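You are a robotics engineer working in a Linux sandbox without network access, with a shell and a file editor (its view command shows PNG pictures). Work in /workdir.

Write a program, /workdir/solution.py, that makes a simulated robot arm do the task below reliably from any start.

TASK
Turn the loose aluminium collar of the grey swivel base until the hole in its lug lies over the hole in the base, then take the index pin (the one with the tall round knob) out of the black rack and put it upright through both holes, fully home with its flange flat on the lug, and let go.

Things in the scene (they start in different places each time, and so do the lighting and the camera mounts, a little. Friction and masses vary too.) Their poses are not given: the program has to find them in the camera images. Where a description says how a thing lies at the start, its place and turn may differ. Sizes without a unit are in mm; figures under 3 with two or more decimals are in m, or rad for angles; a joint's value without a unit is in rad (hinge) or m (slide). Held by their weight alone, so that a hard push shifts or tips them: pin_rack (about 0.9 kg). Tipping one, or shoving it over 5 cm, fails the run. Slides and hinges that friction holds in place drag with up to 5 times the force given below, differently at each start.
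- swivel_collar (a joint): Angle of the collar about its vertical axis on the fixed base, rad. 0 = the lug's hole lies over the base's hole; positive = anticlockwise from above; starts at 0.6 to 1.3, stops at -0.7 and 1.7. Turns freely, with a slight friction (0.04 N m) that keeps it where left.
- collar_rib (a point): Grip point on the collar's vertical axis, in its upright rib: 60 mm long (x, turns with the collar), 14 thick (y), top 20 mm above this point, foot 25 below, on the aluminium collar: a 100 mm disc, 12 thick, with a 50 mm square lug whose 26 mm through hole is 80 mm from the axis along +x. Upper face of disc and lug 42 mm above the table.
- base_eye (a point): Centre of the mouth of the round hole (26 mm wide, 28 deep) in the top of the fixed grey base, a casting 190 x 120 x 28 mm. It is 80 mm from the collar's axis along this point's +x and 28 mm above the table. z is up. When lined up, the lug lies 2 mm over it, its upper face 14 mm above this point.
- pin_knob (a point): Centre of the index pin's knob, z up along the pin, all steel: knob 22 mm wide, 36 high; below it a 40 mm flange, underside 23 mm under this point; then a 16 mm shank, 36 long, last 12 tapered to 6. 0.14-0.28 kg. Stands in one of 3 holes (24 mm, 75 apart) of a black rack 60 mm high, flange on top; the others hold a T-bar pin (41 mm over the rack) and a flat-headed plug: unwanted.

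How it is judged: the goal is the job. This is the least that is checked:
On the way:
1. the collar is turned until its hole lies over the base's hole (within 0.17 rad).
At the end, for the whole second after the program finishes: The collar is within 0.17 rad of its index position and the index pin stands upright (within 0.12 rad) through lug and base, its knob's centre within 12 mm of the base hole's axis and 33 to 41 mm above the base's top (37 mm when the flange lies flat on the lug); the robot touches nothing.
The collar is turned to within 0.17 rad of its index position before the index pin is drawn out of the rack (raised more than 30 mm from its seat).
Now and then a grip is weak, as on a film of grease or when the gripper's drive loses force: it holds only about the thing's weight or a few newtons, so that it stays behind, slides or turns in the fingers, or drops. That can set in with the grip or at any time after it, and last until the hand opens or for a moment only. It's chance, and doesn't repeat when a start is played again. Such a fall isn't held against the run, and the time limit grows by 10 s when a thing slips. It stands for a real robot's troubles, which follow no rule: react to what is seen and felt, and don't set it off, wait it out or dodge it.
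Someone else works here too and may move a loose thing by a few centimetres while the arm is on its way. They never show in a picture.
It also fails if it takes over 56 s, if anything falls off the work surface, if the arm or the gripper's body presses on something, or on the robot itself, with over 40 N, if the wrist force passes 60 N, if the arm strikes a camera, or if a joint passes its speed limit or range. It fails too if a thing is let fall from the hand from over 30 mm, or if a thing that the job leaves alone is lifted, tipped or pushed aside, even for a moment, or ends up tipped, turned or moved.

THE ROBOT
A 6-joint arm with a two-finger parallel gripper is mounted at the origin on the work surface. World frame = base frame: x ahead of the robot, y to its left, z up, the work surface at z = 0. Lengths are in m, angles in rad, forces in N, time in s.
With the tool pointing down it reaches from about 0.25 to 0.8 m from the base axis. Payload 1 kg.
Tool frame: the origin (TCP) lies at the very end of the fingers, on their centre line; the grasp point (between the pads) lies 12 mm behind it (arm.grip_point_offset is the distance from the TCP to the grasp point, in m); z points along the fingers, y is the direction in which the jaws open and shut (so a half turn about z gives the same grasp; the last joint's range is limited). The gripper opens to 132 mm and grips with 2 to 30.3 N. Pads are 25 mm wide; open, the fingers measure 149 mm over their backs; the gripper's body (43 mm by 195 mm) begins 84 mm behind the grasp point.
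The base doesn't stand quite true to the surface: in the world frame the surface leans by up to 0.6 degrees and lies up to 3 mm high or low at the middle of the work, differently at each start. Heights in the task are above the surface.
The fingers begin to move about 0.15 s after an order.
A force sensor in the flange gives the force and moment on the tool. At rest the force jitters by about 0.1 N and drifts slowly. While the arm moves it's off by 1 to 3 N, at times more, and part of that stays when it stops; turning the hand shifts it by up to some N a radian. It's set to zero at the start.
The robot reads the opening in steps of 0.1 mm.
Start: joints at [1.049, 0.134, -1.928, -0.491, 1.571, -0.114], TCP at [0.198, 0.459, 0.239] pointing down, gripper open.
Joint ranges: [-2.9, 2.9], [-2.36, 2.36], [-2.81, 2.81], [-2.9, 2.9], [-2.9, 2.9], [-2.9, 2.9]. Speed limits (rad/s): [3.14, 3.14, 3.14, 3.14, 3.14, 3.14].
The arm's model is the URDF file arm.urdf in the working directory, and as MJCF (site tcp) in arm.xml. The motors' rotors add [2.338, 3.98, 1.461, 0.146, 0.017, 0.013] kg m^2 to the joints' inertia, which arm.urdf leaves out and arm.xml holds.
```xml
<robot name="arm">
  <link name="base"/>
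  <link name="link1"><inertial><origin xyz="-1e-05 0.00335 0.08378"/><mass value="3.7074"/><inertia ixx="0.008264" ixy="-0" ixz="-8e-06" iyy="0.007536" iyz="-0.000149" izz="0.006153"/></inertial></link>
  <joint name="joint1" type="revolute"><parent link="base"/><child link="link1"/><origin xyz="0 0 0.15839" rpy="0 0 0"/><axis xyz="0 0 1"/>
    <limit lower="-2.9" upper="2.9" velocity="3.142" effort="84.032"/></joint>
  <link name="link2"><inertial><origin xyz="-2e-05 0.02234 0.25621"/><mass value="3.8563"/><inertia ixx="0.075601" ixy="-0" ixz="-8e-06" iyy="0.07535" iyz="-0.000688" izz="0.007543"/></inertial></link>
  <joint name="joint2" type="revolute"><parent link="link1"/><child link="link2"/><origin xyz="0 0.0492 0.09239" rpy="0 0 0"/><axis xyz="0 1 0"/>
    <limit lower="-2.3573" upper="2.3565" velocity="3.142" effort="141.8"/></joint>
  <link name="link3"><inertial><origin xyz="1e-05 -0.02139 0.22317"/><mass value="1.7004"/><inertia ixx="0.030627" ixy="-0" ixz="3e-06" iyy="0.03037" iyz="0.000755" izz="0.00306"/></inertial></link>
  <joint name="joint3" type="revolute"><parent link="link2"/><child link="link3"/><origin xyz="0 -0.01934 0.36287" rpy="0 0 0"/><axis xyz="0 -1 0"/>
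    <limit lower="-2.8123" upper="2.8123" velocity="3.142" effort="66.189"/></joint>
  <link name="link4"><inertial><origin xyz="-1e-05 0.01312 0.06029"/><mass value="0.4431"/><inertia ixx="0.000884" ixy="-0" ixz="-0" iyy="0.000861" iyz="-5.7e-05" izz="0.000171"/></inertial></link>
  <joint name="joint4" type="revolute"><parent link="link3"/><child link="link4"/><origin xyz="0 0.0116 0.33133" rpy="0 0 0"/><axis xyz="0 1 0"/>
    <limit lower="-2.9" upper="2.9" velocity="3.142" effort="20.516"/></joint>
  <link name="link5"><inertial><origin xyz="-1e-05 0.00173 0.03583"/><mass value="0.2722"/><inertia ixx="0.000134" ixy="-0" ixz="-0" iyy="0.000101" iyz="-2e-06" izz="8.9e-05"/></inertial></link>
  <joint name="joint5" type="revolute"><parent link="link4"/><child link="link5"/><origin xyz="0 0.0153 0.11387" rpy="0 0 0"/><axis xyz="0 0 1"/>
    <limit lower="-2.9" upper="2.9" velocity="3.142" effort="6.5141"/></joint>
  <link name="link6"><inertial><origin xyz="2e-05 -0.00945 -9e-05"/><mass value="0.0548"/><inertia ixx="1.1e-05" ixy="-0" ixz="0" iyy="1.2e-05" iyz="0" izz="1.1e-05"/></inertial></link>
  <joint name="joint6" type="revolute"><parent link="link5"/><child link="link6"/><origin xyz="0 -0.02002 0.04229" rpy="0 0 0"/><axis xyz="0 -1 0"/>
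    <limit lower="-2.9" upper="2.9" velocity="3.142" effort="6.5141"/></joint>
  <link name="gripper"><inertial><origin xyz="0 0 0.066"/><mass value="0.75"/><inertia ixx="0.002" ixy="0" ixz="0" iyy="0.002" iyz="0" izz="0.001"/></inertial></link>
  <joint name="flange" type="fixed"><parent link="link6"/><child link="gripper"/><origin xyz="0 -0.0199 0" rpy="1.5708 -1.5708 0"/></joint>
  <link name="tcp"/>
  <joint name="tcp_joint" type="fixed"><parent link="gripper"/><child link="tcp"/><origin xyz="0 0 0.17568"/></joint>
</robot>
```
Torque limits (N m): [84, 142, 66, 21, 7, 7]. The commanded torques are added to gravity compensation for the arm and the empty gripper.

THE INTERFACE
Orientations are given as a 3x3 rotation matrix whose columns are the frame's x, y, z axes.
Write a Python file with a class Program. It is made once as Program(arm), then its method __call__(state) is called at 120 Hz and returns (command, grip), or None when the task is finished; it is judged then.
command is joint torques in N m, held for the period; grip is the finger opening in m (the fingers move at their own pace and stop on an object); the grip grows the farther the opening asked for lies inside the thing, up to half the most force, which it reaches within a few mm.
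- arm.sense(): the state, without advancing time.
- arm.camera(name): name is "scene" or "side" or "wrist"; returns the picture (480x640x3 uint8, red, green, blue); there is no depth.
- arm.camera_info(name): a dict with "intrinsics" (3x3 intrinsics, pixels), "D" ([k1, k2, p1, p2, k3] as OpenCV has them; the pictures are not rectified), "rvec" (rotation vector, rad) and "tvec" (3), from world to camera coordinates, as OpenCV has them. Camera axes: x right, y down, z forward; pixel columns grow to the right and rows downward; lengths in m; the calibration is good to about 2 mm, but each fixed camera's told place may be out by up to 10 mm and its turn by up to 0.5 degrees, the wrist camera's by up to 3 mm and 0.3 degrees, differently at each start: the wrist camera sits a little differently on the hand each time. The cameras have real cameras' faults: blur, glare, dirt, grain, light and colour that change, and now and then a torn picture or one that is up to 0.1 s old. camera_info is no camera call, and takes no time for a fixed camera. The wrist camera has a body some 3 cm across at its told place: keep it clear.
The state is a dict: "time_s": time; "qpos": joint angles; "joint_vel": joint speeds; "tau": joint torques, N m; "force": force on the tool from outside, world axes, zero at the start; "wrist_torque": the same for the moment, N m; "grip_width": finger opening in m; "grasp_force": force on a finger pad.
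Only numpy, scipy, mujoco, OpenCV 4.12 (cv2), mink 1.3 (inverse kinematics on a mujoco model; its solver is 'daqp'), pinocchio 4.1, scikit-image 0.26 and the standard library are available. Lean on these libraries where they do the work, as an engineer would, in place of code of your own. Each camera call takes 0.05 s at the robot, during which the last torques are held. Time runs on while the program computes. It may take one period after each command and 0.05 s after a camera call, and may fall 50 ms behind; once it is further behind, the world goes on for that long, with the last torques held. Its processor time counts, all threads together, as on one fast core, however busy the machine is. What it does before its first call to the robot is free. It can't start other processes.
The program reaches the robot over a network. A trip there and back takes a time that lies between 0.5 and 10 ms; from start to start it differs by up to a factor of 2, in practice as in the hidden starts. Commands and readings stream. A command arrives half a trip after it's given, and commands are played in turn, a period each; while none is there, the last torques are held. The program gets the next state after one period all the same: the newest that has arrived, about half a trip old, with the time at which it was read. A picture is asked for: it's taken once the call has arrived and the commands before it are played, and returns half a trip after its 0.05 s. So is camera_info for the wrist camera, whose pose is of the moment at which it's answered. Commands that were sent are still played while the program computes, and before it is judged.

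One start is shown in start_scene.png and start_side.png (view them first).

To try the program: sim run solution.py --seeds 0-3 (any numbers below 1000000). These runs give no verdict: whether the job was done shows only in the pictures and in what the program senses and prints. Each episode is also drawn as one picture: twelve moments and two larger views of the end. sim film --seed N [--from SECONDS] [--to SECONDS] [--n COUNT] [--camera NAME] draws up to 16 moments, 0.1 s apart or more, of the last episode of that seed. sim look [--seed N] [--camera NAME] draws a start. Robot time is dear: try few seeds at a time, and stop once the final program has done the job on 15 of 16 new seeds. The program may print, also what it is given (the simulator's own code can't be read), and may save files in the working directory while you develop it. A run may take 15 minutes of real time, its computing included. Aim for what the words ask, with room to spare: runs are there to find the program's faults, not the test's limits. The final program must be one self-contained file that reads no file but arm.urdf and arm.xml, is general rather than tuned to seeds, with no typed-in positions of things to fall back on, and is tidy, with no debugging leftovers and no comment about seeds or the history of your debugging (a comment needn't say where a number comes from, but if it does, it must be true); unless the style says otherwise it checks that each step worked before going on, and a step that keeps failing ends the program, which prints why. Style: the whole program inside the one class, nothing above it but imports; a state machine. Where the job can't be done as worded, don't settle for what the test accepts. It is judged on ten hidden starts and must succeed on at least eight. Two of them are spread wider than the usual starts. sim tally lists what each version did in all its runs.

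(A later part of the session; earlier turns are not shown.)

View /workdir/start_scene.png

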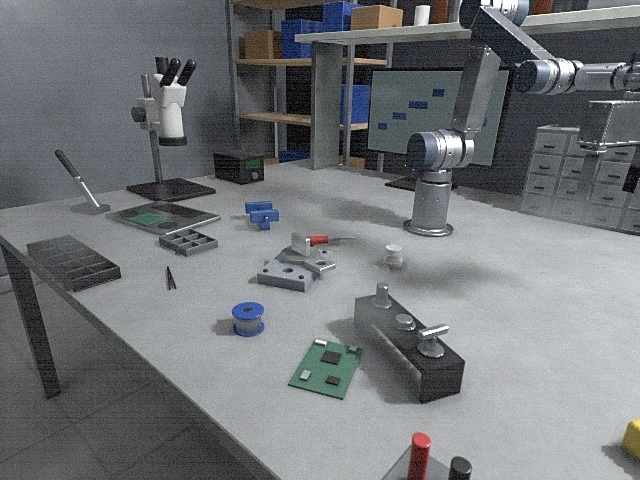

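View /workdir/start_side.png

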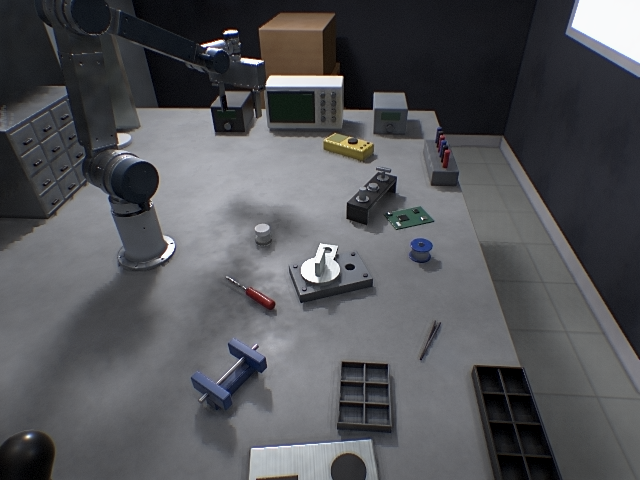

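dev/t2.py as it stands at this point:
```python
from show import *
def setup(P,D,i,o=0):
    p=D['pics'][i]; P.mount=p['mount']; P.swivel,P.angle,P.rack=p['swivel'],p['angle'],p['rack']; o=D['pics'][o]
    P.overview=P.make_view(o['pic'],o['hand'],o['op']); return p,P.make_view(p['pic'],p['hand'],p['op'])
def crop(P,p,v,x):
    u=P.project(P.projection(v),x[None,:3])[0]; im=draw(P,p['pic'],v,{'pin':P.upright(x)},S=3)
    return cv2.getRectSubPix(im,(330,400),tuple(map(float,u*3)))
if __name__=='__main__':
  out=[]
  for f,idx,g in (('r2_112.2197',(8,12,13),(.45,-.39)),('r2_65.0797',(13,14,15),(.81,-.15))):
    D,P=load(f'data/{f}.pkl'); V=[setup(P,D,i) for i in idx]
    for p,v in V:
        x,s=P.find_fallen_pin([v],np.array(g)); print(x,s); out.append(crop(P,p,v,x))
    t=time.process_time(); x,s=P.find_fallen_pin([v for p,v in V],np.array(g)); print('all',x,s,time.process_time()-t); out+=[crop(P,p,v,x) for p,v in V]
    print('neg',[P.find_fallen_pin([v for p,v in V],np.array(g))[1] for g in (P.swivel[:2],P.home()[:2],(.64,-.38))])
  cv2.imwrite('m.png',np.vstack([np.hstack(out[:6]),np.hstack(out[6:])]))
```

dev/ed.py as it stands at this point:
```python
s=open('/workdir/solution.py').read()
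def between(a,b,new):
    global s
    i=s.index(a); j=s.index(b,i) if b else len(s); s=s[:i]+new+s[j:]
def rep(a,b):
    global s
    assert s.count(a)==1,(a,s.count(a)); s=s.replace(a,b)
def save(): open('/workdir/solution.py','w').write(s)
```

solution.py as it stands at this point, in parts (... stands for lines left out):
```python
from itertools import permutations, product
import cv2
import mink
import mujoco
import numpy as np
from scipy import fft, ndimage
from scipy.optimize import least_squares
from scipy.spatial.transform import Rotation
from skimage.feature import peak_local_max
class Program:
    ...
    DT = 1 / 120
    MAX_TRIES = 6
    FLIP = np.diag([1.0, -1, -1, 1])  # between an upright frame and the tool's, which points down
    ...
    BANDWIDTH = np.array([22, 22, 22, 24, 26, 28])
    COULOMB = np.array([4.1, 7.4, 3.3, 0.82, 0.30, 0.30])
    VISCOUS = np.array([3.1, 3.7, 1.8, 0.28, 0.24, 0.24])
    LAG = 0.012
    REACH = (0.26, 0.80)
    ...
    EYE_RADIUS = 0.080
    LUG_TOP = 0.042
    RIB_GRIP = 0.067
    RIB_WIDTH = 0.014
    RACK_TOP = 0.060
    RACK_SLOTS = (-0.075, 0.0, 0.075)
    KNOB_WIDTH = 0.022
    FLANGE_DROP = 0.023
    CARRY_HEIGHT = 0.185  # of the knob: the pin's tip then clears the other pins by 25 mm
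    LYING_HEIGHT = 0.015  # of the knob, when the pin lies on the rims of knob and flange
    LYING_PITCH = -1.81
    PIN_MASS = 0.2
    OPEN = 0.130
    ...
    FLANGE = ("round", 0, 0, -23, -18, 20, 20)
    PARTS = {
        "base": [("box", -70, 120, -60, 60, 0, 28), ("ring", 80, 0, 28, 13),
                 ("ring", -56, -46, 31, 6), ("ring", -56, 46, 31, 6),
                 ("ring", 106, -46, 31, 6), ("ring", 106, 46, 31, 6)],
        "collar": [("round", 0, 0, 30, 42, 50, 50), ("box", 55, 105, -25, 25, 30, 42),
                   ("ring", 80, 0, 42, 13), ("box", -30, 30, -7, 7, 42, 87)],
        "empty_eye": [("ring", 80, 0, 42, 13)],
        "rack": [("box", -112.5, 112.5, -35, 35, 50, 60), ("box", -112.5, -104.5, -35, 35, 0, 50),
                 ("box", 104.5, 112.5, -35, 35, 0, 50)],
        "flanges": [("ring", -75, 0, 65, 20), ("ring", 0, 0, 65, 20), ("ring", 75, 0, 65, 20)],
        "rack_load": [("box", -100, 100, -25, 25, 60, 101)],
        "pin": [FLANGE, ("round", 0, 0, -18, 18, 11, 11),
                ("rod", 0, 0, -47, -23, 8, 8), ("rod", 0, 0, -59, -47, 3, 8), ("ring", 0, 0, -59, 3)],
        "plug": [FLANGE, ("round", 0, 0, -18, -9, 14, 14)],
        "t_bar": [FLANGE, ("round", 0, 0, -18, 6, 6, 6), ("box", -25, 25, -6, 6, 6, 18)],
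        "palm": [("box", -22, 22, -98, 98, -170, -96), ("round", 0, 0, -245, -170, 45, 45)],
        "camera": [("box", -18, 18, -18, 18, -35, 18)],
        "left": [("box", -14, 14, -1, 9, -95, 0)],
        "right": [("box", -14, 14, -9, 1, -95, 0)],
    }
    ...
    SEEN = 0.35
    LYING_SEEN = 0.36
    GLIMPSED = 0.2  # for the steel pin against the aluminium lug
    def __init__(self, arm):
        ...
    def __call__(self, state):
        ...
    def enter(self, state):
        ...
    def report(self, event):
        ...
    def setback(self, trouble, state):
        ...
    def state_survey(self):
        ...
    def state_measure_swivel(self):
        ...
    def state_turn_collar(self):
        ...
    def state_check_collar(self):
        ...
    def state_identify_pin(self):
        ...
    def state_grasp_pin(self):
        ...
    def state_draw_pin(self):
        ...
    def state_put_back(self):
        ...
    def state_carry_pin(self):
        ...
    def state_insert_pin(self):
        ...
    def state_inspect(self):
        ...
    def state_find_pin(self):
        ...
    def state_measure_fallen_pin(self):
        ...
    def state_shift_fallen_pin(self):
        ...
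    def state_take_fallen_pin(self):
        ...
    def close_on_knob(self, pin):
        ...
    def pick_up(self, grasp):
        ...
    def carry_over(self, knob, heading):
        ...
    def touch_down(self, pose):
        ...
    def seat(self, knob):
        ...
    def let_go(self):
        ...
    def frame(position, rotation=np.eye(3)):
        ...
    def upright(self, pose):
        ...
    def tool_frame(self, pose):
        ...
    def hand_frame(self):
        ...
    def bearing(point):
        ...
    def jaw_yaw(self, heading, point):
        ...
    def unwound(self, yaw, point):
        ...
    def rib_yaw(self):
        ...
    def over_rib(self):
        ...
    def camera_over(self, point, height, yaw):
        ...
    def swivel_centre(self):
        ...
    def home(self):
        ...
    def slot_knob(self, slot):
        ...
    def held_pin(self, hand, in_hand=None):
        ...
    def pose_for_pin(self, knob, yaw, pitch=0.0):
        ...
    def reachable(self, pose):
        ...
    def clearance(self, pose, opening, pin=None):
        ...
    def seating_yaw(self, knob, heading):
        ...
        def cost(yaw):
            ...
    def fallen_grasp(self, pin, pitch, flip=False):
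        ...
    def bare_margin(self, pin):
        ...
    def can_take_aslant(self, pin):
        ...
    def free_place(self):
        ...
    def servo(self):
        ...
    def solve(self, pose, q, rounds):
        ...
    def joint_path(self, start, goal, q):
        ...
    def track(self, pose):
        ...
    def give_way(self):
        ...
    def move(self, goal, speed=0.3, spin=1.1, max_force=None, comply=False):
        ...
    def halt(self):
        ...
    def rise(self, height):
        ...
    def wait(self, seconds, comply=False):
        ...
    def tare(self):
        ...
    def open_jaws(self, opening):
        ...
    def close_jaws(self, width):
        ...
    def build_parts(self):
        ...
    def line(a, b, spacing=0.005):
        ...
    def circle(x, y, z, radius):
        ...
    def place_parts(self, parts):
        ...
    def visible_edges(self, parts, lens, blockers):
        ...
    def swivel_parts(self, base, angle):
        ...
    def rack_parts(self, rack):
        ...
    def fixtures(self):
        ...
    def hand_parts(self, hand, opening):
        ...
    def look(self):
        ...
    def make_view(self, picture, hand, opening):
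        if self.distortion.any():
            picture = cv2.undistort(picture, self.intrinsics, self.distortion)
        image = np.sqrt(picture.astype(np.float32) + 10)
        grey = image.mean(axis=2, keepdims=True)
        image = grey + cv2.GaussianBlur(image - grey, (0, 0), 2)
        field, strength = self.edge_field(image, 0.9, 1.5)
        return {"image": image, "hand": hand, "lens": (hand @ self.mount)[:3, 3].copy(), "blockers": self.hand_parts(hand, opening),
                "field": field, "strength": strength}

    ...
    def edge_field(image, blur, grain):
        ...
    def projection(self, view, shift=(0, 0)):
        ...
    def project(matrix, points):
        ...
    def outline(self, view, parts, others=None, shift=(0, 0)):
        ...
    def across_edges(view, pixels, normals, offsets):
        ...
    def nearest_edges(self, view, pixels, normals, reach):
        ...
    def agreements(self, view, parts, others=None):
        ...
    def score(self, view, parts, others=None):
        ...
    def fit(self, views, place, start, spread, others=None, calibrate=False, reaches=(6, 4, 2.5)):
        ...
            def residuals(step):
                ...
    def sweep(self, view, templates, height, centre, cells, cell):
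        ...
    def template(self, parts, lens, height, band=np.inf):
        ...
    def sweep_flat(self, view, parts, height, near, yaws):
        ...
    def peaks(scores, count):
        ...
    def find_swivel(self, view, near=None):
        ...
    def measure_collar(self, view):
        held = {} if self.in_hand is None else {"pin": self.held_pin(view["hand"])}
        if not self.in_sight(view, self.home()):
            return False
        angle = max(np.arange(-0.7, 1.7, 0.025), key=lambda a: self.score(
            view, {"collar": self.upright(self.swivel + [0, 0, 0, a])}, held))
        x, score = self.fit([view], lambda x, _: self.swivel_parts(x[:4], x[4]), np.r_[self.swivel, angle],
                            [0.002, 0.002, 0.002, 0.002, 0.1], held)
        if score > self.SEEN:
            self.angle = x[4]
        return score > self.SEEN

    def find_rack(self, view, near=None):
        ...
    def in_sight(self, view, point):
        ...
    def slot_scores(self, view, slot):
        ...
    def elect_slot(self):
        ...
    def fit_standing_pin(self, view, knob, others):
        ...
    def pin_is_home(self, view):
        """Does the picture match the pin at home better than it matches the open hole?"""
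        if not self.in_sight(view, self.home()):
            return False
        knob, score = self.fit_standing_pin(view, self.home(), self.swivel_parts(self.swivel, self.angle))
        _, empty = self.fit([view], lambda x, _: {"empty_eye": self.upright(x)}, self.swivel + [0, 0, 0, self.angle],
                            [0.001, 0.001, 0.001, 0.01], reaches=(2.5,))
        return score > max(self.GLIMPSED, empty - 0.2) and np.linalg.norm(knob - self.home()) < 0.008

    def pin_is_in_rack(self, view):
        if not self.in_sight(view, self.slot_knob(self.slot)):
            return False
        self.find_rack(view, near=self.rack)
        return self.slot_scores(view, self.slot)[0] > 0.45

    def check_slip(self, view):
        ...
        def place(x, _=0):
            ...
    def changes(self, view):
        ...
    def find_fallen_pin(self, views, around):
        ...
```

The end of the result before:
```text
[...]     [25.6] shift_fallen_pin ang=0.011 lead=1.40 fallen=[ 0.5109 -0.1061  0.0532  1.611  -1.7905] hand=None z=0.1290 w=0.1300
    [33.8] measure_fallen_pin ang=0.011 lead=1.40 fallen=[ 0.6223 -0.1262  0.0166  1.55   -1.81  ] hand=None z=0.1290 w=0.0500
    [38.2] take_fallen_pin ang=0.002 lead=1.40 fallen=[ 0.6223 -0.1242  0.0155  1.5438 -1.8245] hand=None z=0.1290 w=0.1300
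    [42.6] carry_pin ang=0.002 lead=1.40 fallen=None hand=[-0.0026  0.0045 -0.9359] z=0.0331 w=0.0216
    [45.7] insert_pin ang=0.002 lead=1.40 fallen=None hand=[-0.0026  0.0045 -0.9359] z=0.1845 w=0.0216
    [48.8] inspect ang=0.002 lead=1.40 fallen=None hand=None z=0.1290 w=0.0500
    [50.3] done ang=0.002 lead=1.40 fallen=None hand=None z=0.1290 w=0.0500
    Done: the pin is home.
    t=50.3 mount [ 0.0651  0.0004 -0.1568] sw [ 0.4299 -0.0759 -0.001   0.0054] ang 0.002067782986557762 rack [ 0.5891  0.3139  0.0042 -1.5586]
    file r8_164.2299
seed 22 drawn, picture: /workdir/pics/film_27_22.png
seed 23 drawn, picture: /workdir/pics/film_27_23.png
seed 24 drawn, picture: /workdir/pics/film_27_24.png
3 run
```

```bash
cd /workdir; cat > dev/t6.py <<'E'
from t2 import *
out=[]
for f in sorted(glob.glob('data/r*')):
    D,P=load(f); ps=D['pics']; r=[]
    for i,p in enumerate(ps):
        if p['state'] in('find_pin','inspect','release') and p['hand'][2,3]<.25:
            p,v=setup(P,D,i)
            if not P.in_sight(v,P.home()): continue
            k,sc=P.fit_standing_pin(v,P.home(),P.swivel_parts(P.swivel,P.angle)); x,e=P.fit([v], lambda x, _: {"empty_eye": P.upright(x)}, P.swivel + [0, 0, 0, P.angle],[0.001, 0.001, 0.001, 0.01], reaches=(2.5,))
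            r.append(f"{p['state'][0]}{i}:{sc:.2f}/{e:.2f}{'*' if P.pin_is_home(v) else ''}")
            if 'r3_111' in f and p['state']=='find_pin': cv2.imwrite('m.png',draw(P,p['pic'],v,{'empty_eye':P.upright(x)}))
    print(f[5:-4],*r[:9])
E
python3 dev/t6.py; sed -n 779p solution.py
```

View /workdir/m.png

```text
r1_109.4091 r10:0.32/0.12*
r1_83.9509 r10:0.49/0.29*
r2_112.2197 f8:0.30/0.71 f10:0.25/0.69 f11:0.25/0.70 f13:0.31/0.66 f15:0.27/0.70 f16:0.26/0.71
r2_65.0797 f8:0.47/0.85 i9:0.13/0.83 i10:0.32/0.71 i11:0.17/0.88 f12:0.18/0.79 f13:0.40/0.82 f15:0.19/0.83 f18:0.17/0.86 f19:0.48/0.84
r3_104.9998 f9:0.16/0.95 i19:0.48/0.19*
r3_111.6160 f9:0.46/0.00* i19:0.34/0.21* i20:0.37/0.17* i21:0.41/0.25*
r3_94.6714 f9:0.25/0.92 i19:0.39/0.19*
r4_109.4978 i10:0.46/0.16*
r4_109.8985 i10:0.48/0.13*
r4_112.0271 i10:0.39/0.13*
r4_112.2440 i10:0.39/0.12*
r4_113.6102 i10:0.41/0.12*
r4_114.9836 i10:0.40/0.18*
r4_123.6741 i10:0.46/0.22*
r4_69.9320 i10:0.43/0.09*
r5_69.4295 f9:0.37/0.06* i10:0.33/0.10*
r5_72.5470 f9:0.39/0.20* i10:0.46/0.23*
r6_65.5865 i19:0.40/0.12*
r6_65.8311
r7_64.0119 i16:0.39/0.21*
r8_155.0128 f9:0.09/0.95 i16:0.31/0.15*
r8_164.2299 f9:0.12/0.43 i19:0.31/0.16*
r8_59.9258 f9:0.15/0.96 i16:0.37/0.13*
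        return {"image": image, "hand": hand, "lens": (hand @ self.mount)[:3, 3].copy(), "blockers": self.hand_parts(hand, opening),
```

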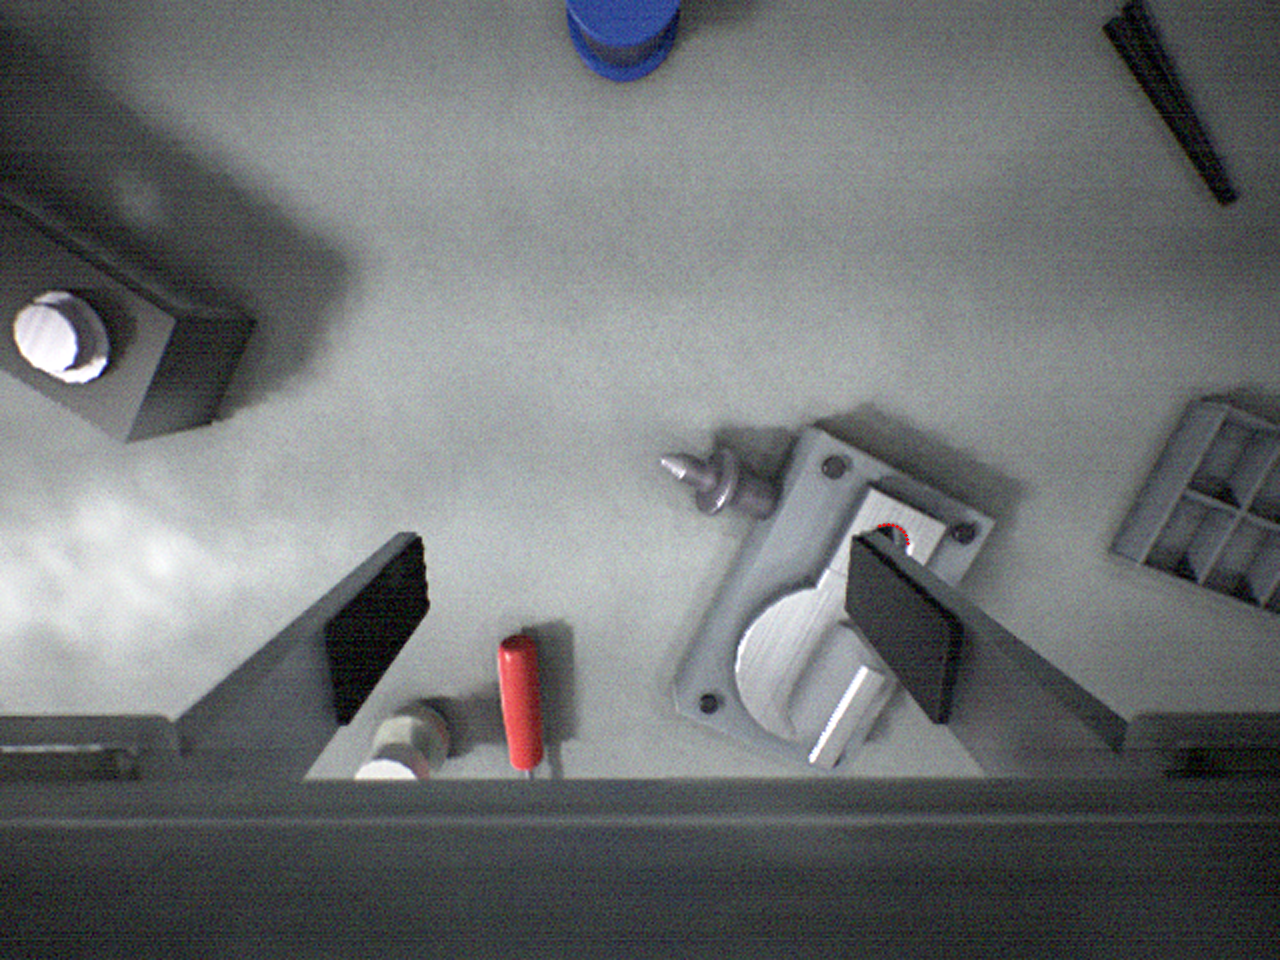

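```bash
cd /workdir; cat > dev/edit9.py <<'E'
from ed import *
between('        if not self.in_sight(view, self.home()):\n            return False\n        knob, score','    def pin_is_in_rack','''        collar = self.swivel + [0, 0, 0, self.angle]
        rim = self.outline(view, {"empty_eye": self.upright(collar)})["empty_eye"][0]
        if len(rim) < len(self.sharp_edges["empty_eye"]):
            return False
        knob, score = self.fit_standing_pin(view, self.home(), self.swivel_parts(self.swivel, self.angle))
        _, empty = self.fit([view], lambda x, _: {"empty_eye": self.upright(x)}, collar,
                            [0.001, 0.001, 0.001, 0.01], reaches=(2.5,))
        return score > max(self.GLIMPSED, empty - 0.1) and np.linalg.norm(knob - self.home()) < 0.008

''')
rep('''.copy(), "blockers": self.hand_parts(hand, opening),
                "field"''','''.copy(),
                "blockers": self.hand_parts(hand, opening), "field"''')
save()
E
python3 dev/edit9.py; python3 dev/t6.py | tr ' ' '\n' | grep ':' | sed 's/[0-9:./]//g' | sort | uniq -c;  python3 dev/t6.py | grep r3_111; sim run solution.py --seeds 100-107
```

```text
     18 f
      2 f*
      3 i
     20 i*
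      2 r*
r3_111.6160 f9:0.46/0.00 i19:0.34/0.21* i20:0.37/0.17* i21:0.41/0.25*
seed 100: ran (26.12 s, 1.08 s of it while the program computed)
  peaks (forces smoothed over 0.04 s; joint_speed as a share of its limit): {'wrist_N': 8.4, 'joint_speed': 0.65}
  printed:
    Done: the pin is home.
seed 101: ran (23.97 s, 1.04 s of it while the program computed)
  peaks (forces smoothed over 0.04 s; joint_speed as a share of its limit): {'wrist_N': 11.32, 'joint_speed': 0.65}
  printed:
    Done: the pin is home.
seed 102: ran (25.52 s, 1.19 s of it while the program computed)
  peaks (forces smoothed over 0.04 s; joint_speed as a share of its limit): {'wrist_N': 5.43, 'joint_speed': 0.65}
  printed:
    Done: the pin is home.
seed 103: ran (24.77 s, 1.13 s of it while the program computed)
  peaks (forces smoothed over 0.04 s; joint_speed as a share of its limit): {'wrist_N': 11.8, 'joint_speed': 0.65}
  printed:
    Done: the pin is home.
seed 104: ran (30.12 s, 1.19 s of it while the program computed)
  peaks (forces smoothed over 0.04 s; joint_speed as a share of its limit): {'wrist_N': 5.32, 'joint_speed': 0.65}
  printed:
    16.8 s, draw_pin: the pin slides in the fingers
    Done: the pin is home.
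seed 105: ran (24.44 s, 1.06 s of it while the program computed)
  peaks (forces smoothed over 0.04 s; joint_speed as a share of its limit): {'wrist_N': 7.77, 'joint_speed': 0.65}
  printed:
    Done: the pin is home.
seed 106: ran (24.84 s, 1.06 s of it while the program computed)
  peaks (forces smoothed over 0.04 s; joint_speed as a share of its limit): {'wrist_N': 13.48, 'joint_speed': 0.65}
  printed:
    Done: the pin is home.
seed 107: ran (26.62 s, 1.05 s of it while the program computed)
  peaks (forces smoothed over 0.04 s; joint_speed as a share of its limit): {'wrist_N': 5.95, 'joint_speed': 0.65}
  printed:
    Done: the pin is home.
seed 100 drawn, picture: /workdir/pics/film_35_100.png
seed 101 drawn, picture: /workdir/pics/film_35_101.png
seed 102 drawn, picture: /workdir/pics/film_35_102.png
seed 103 drawn, picture: /workdir/pics/film_35_103.png
seed 104 drawn, picture: /workdir/pics/film_35_104.png
seed 105 drawn, picture: /workdir/pics/film_35_105.png
seed 106 drawn, picture: /workdir/pics/film_35_106.png
seed 107 drawn, picture: /workdir/pics/film_35_107.png
8 run
```

```bash
cd /workdir; sim run solution.py --seeds 108-115 | grep -v drawn; python3 - <<'E'
import cv2,glob,numpy as np
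o=[]
for s in range(100,116):
    im=cv2.imread(glob.glob(f'pics/film_*_{s}.png')[0]); w=im[675:]; 
    t=np.hstack([cv2.resize(w[150:330,215:385],(227,240)),cv2.resize(w[110:350,800:1073],(273,240))]); cv2.putText(t,str(s),(4,18),0,.6,(0,255,255),2); o.append(t)
cv2.imwrite('m.png',np.vstack([np.hstack(o[i:i+4]) for i in range(0,16,4)]))
E
sim tally
```

View /workdir/m.png

```text
seed 108: ran (26.92 s, 1.04 s of it while the program computed)
  peaks (forces smoothed over 0.04 s; joint_speed as a share of its limit): {'wrist_N': 13.35, 'joint_speed': 0.65}
  printed:
    Done: the pin is home.
seed 109: ran (24.86 s, 1.02 s of it while the program computed)
  peaks (forces smoothed over 0.04 s; joint_speed as a share of its limit): {'wrist_N': 13.02, 'joint_speed': 0.65}
  printed:
    Done: the pin is home.
seed 110: ran (25.77 s, 1.06 s of it while the program computed)
  peaks (forces smoothed over 0.04 s; joint_speed as a share of its limit): {'wrist_N': 14.52, 'joint_speed': 0.65}
  printed:
    Done: the pin is home.
seed 111: ran (25.57 s, 1.09 s of it while the program computed)
  peaks (forces smoothed over 0.04 s; joint_speed as a share of its limit): {'wrist_N': 10.46, 'joint_speed': 0.65}
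  printed:
    Done: the pin is home.
seed 112: ran (25.13 s, 1.02 s of it while the program computed)
  peaks (forces smoothed over 0.04 s; joint_speed as a share of its limit): {'wrist_N': 11.35, 'joint_speed': 0.65}
  printed:
    Done: the pin is home.
seed 113: ran (24.12 s, 1.07 s of it while the program computed)
  peaks (forces smoothed over 0.04 s; joint_speed as a share of its limit): {'wrist_N': 4.92, 'joint_speed': 0.65}
  printed:
    Done: the pin is home.
seed 114: ran (23.42 s, 1.02 s of it while the program computed)
  peaks (forces smoothed over 0.04 s; joint_speed as a share of its limit): {'wrist_N': 11.66, 'joint_speed': 0.65}
  printed:
    Done: the pin is home.
seed 115: ran (25.27 s, 1.07 s of it while the program computed)
  peaks (forces smoothed over 0.04 s; joint_speed as a share of its limit): {'wrist_N': 8.05, 'joint_speed': 0.65}
  printed:
    Done: the pin is home.
8 run
version 1, dev/p0.py: 2 runs, on seeds 0-1; peak wrist force 0 N, highest fall 0 mm, largest shift of a thing to be left alone 0 mm
version 2, dev/p1.py: 2 runs, on seeds 0-1; peak wrist force 1 N, highest fall 0 mm, largest shift of a thing to be left alone 0 mm
version 3, dev/run.py: 2 runs, on seeds 2-3; peak wrist force 14 N, highest fall 0 mm, largest shift of a thing to be left alone 0 mm
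version 4, dev/run.py: 2 runs, on seeds 4-5; peak wrist force 9 N, highest fall 72 mm, largest shift of a thing to be left alone 0 mm
version 5, dev/run.py: 3 runs, on seeds 6-8; peak wrist force 12 N, highest fall 104 mm, largest shift of a thing to be left alone 0 mm
version 6, dev/run.py: 8 runs, on seeds 9-16; peak wrist force 23 N, highest fall 0 mm, largest shift of a thing to be left alone 0 mm
version 7, dev/run.py: 2 runs, on seeds 17-18; peak wrist force 12 N, highest fall 95 mm, largest shift of a thing to be left alone 0 mm
version 8, dev/run.py: 2 runs, on seeds 19-20; peak wrist force 19 N, highest fall 54 mm, largest shift of a thing to be left alone 0 mm
version 9, dev/run.py: 1 runs, on seeds 21; peak wrist force 9 N, highest fall 0 mm, largest shift of a thing to be left alone 0 mm
version 10, dev/run.py: 3 runs, on seeds 22-24; peak wrist force 13 N, highest fall 105 mm, largest shift of a thing to be left alone 2 mm
version 11, solution.py as it stands: 16 runs, on seeds 100-115; peak wrist force 14 N, highest fall 0 mm, largest shift of a thing to be left alone 0 mm
```

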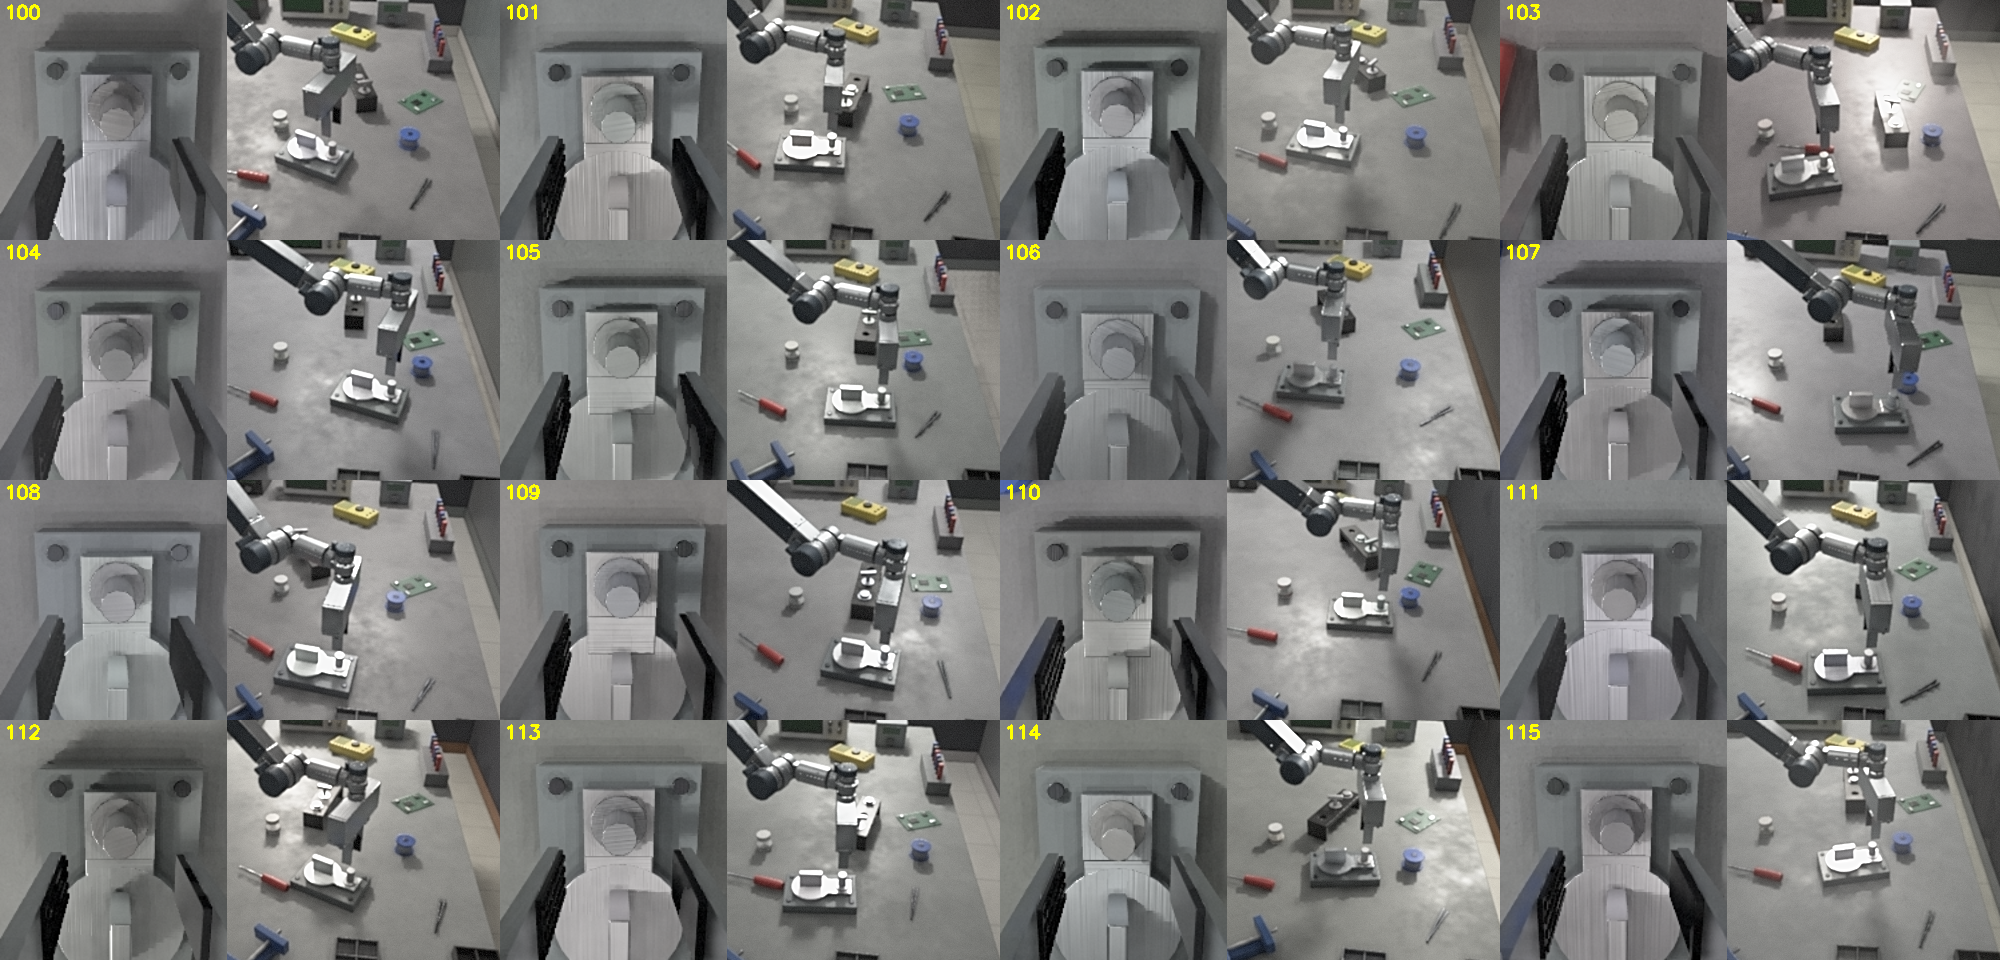

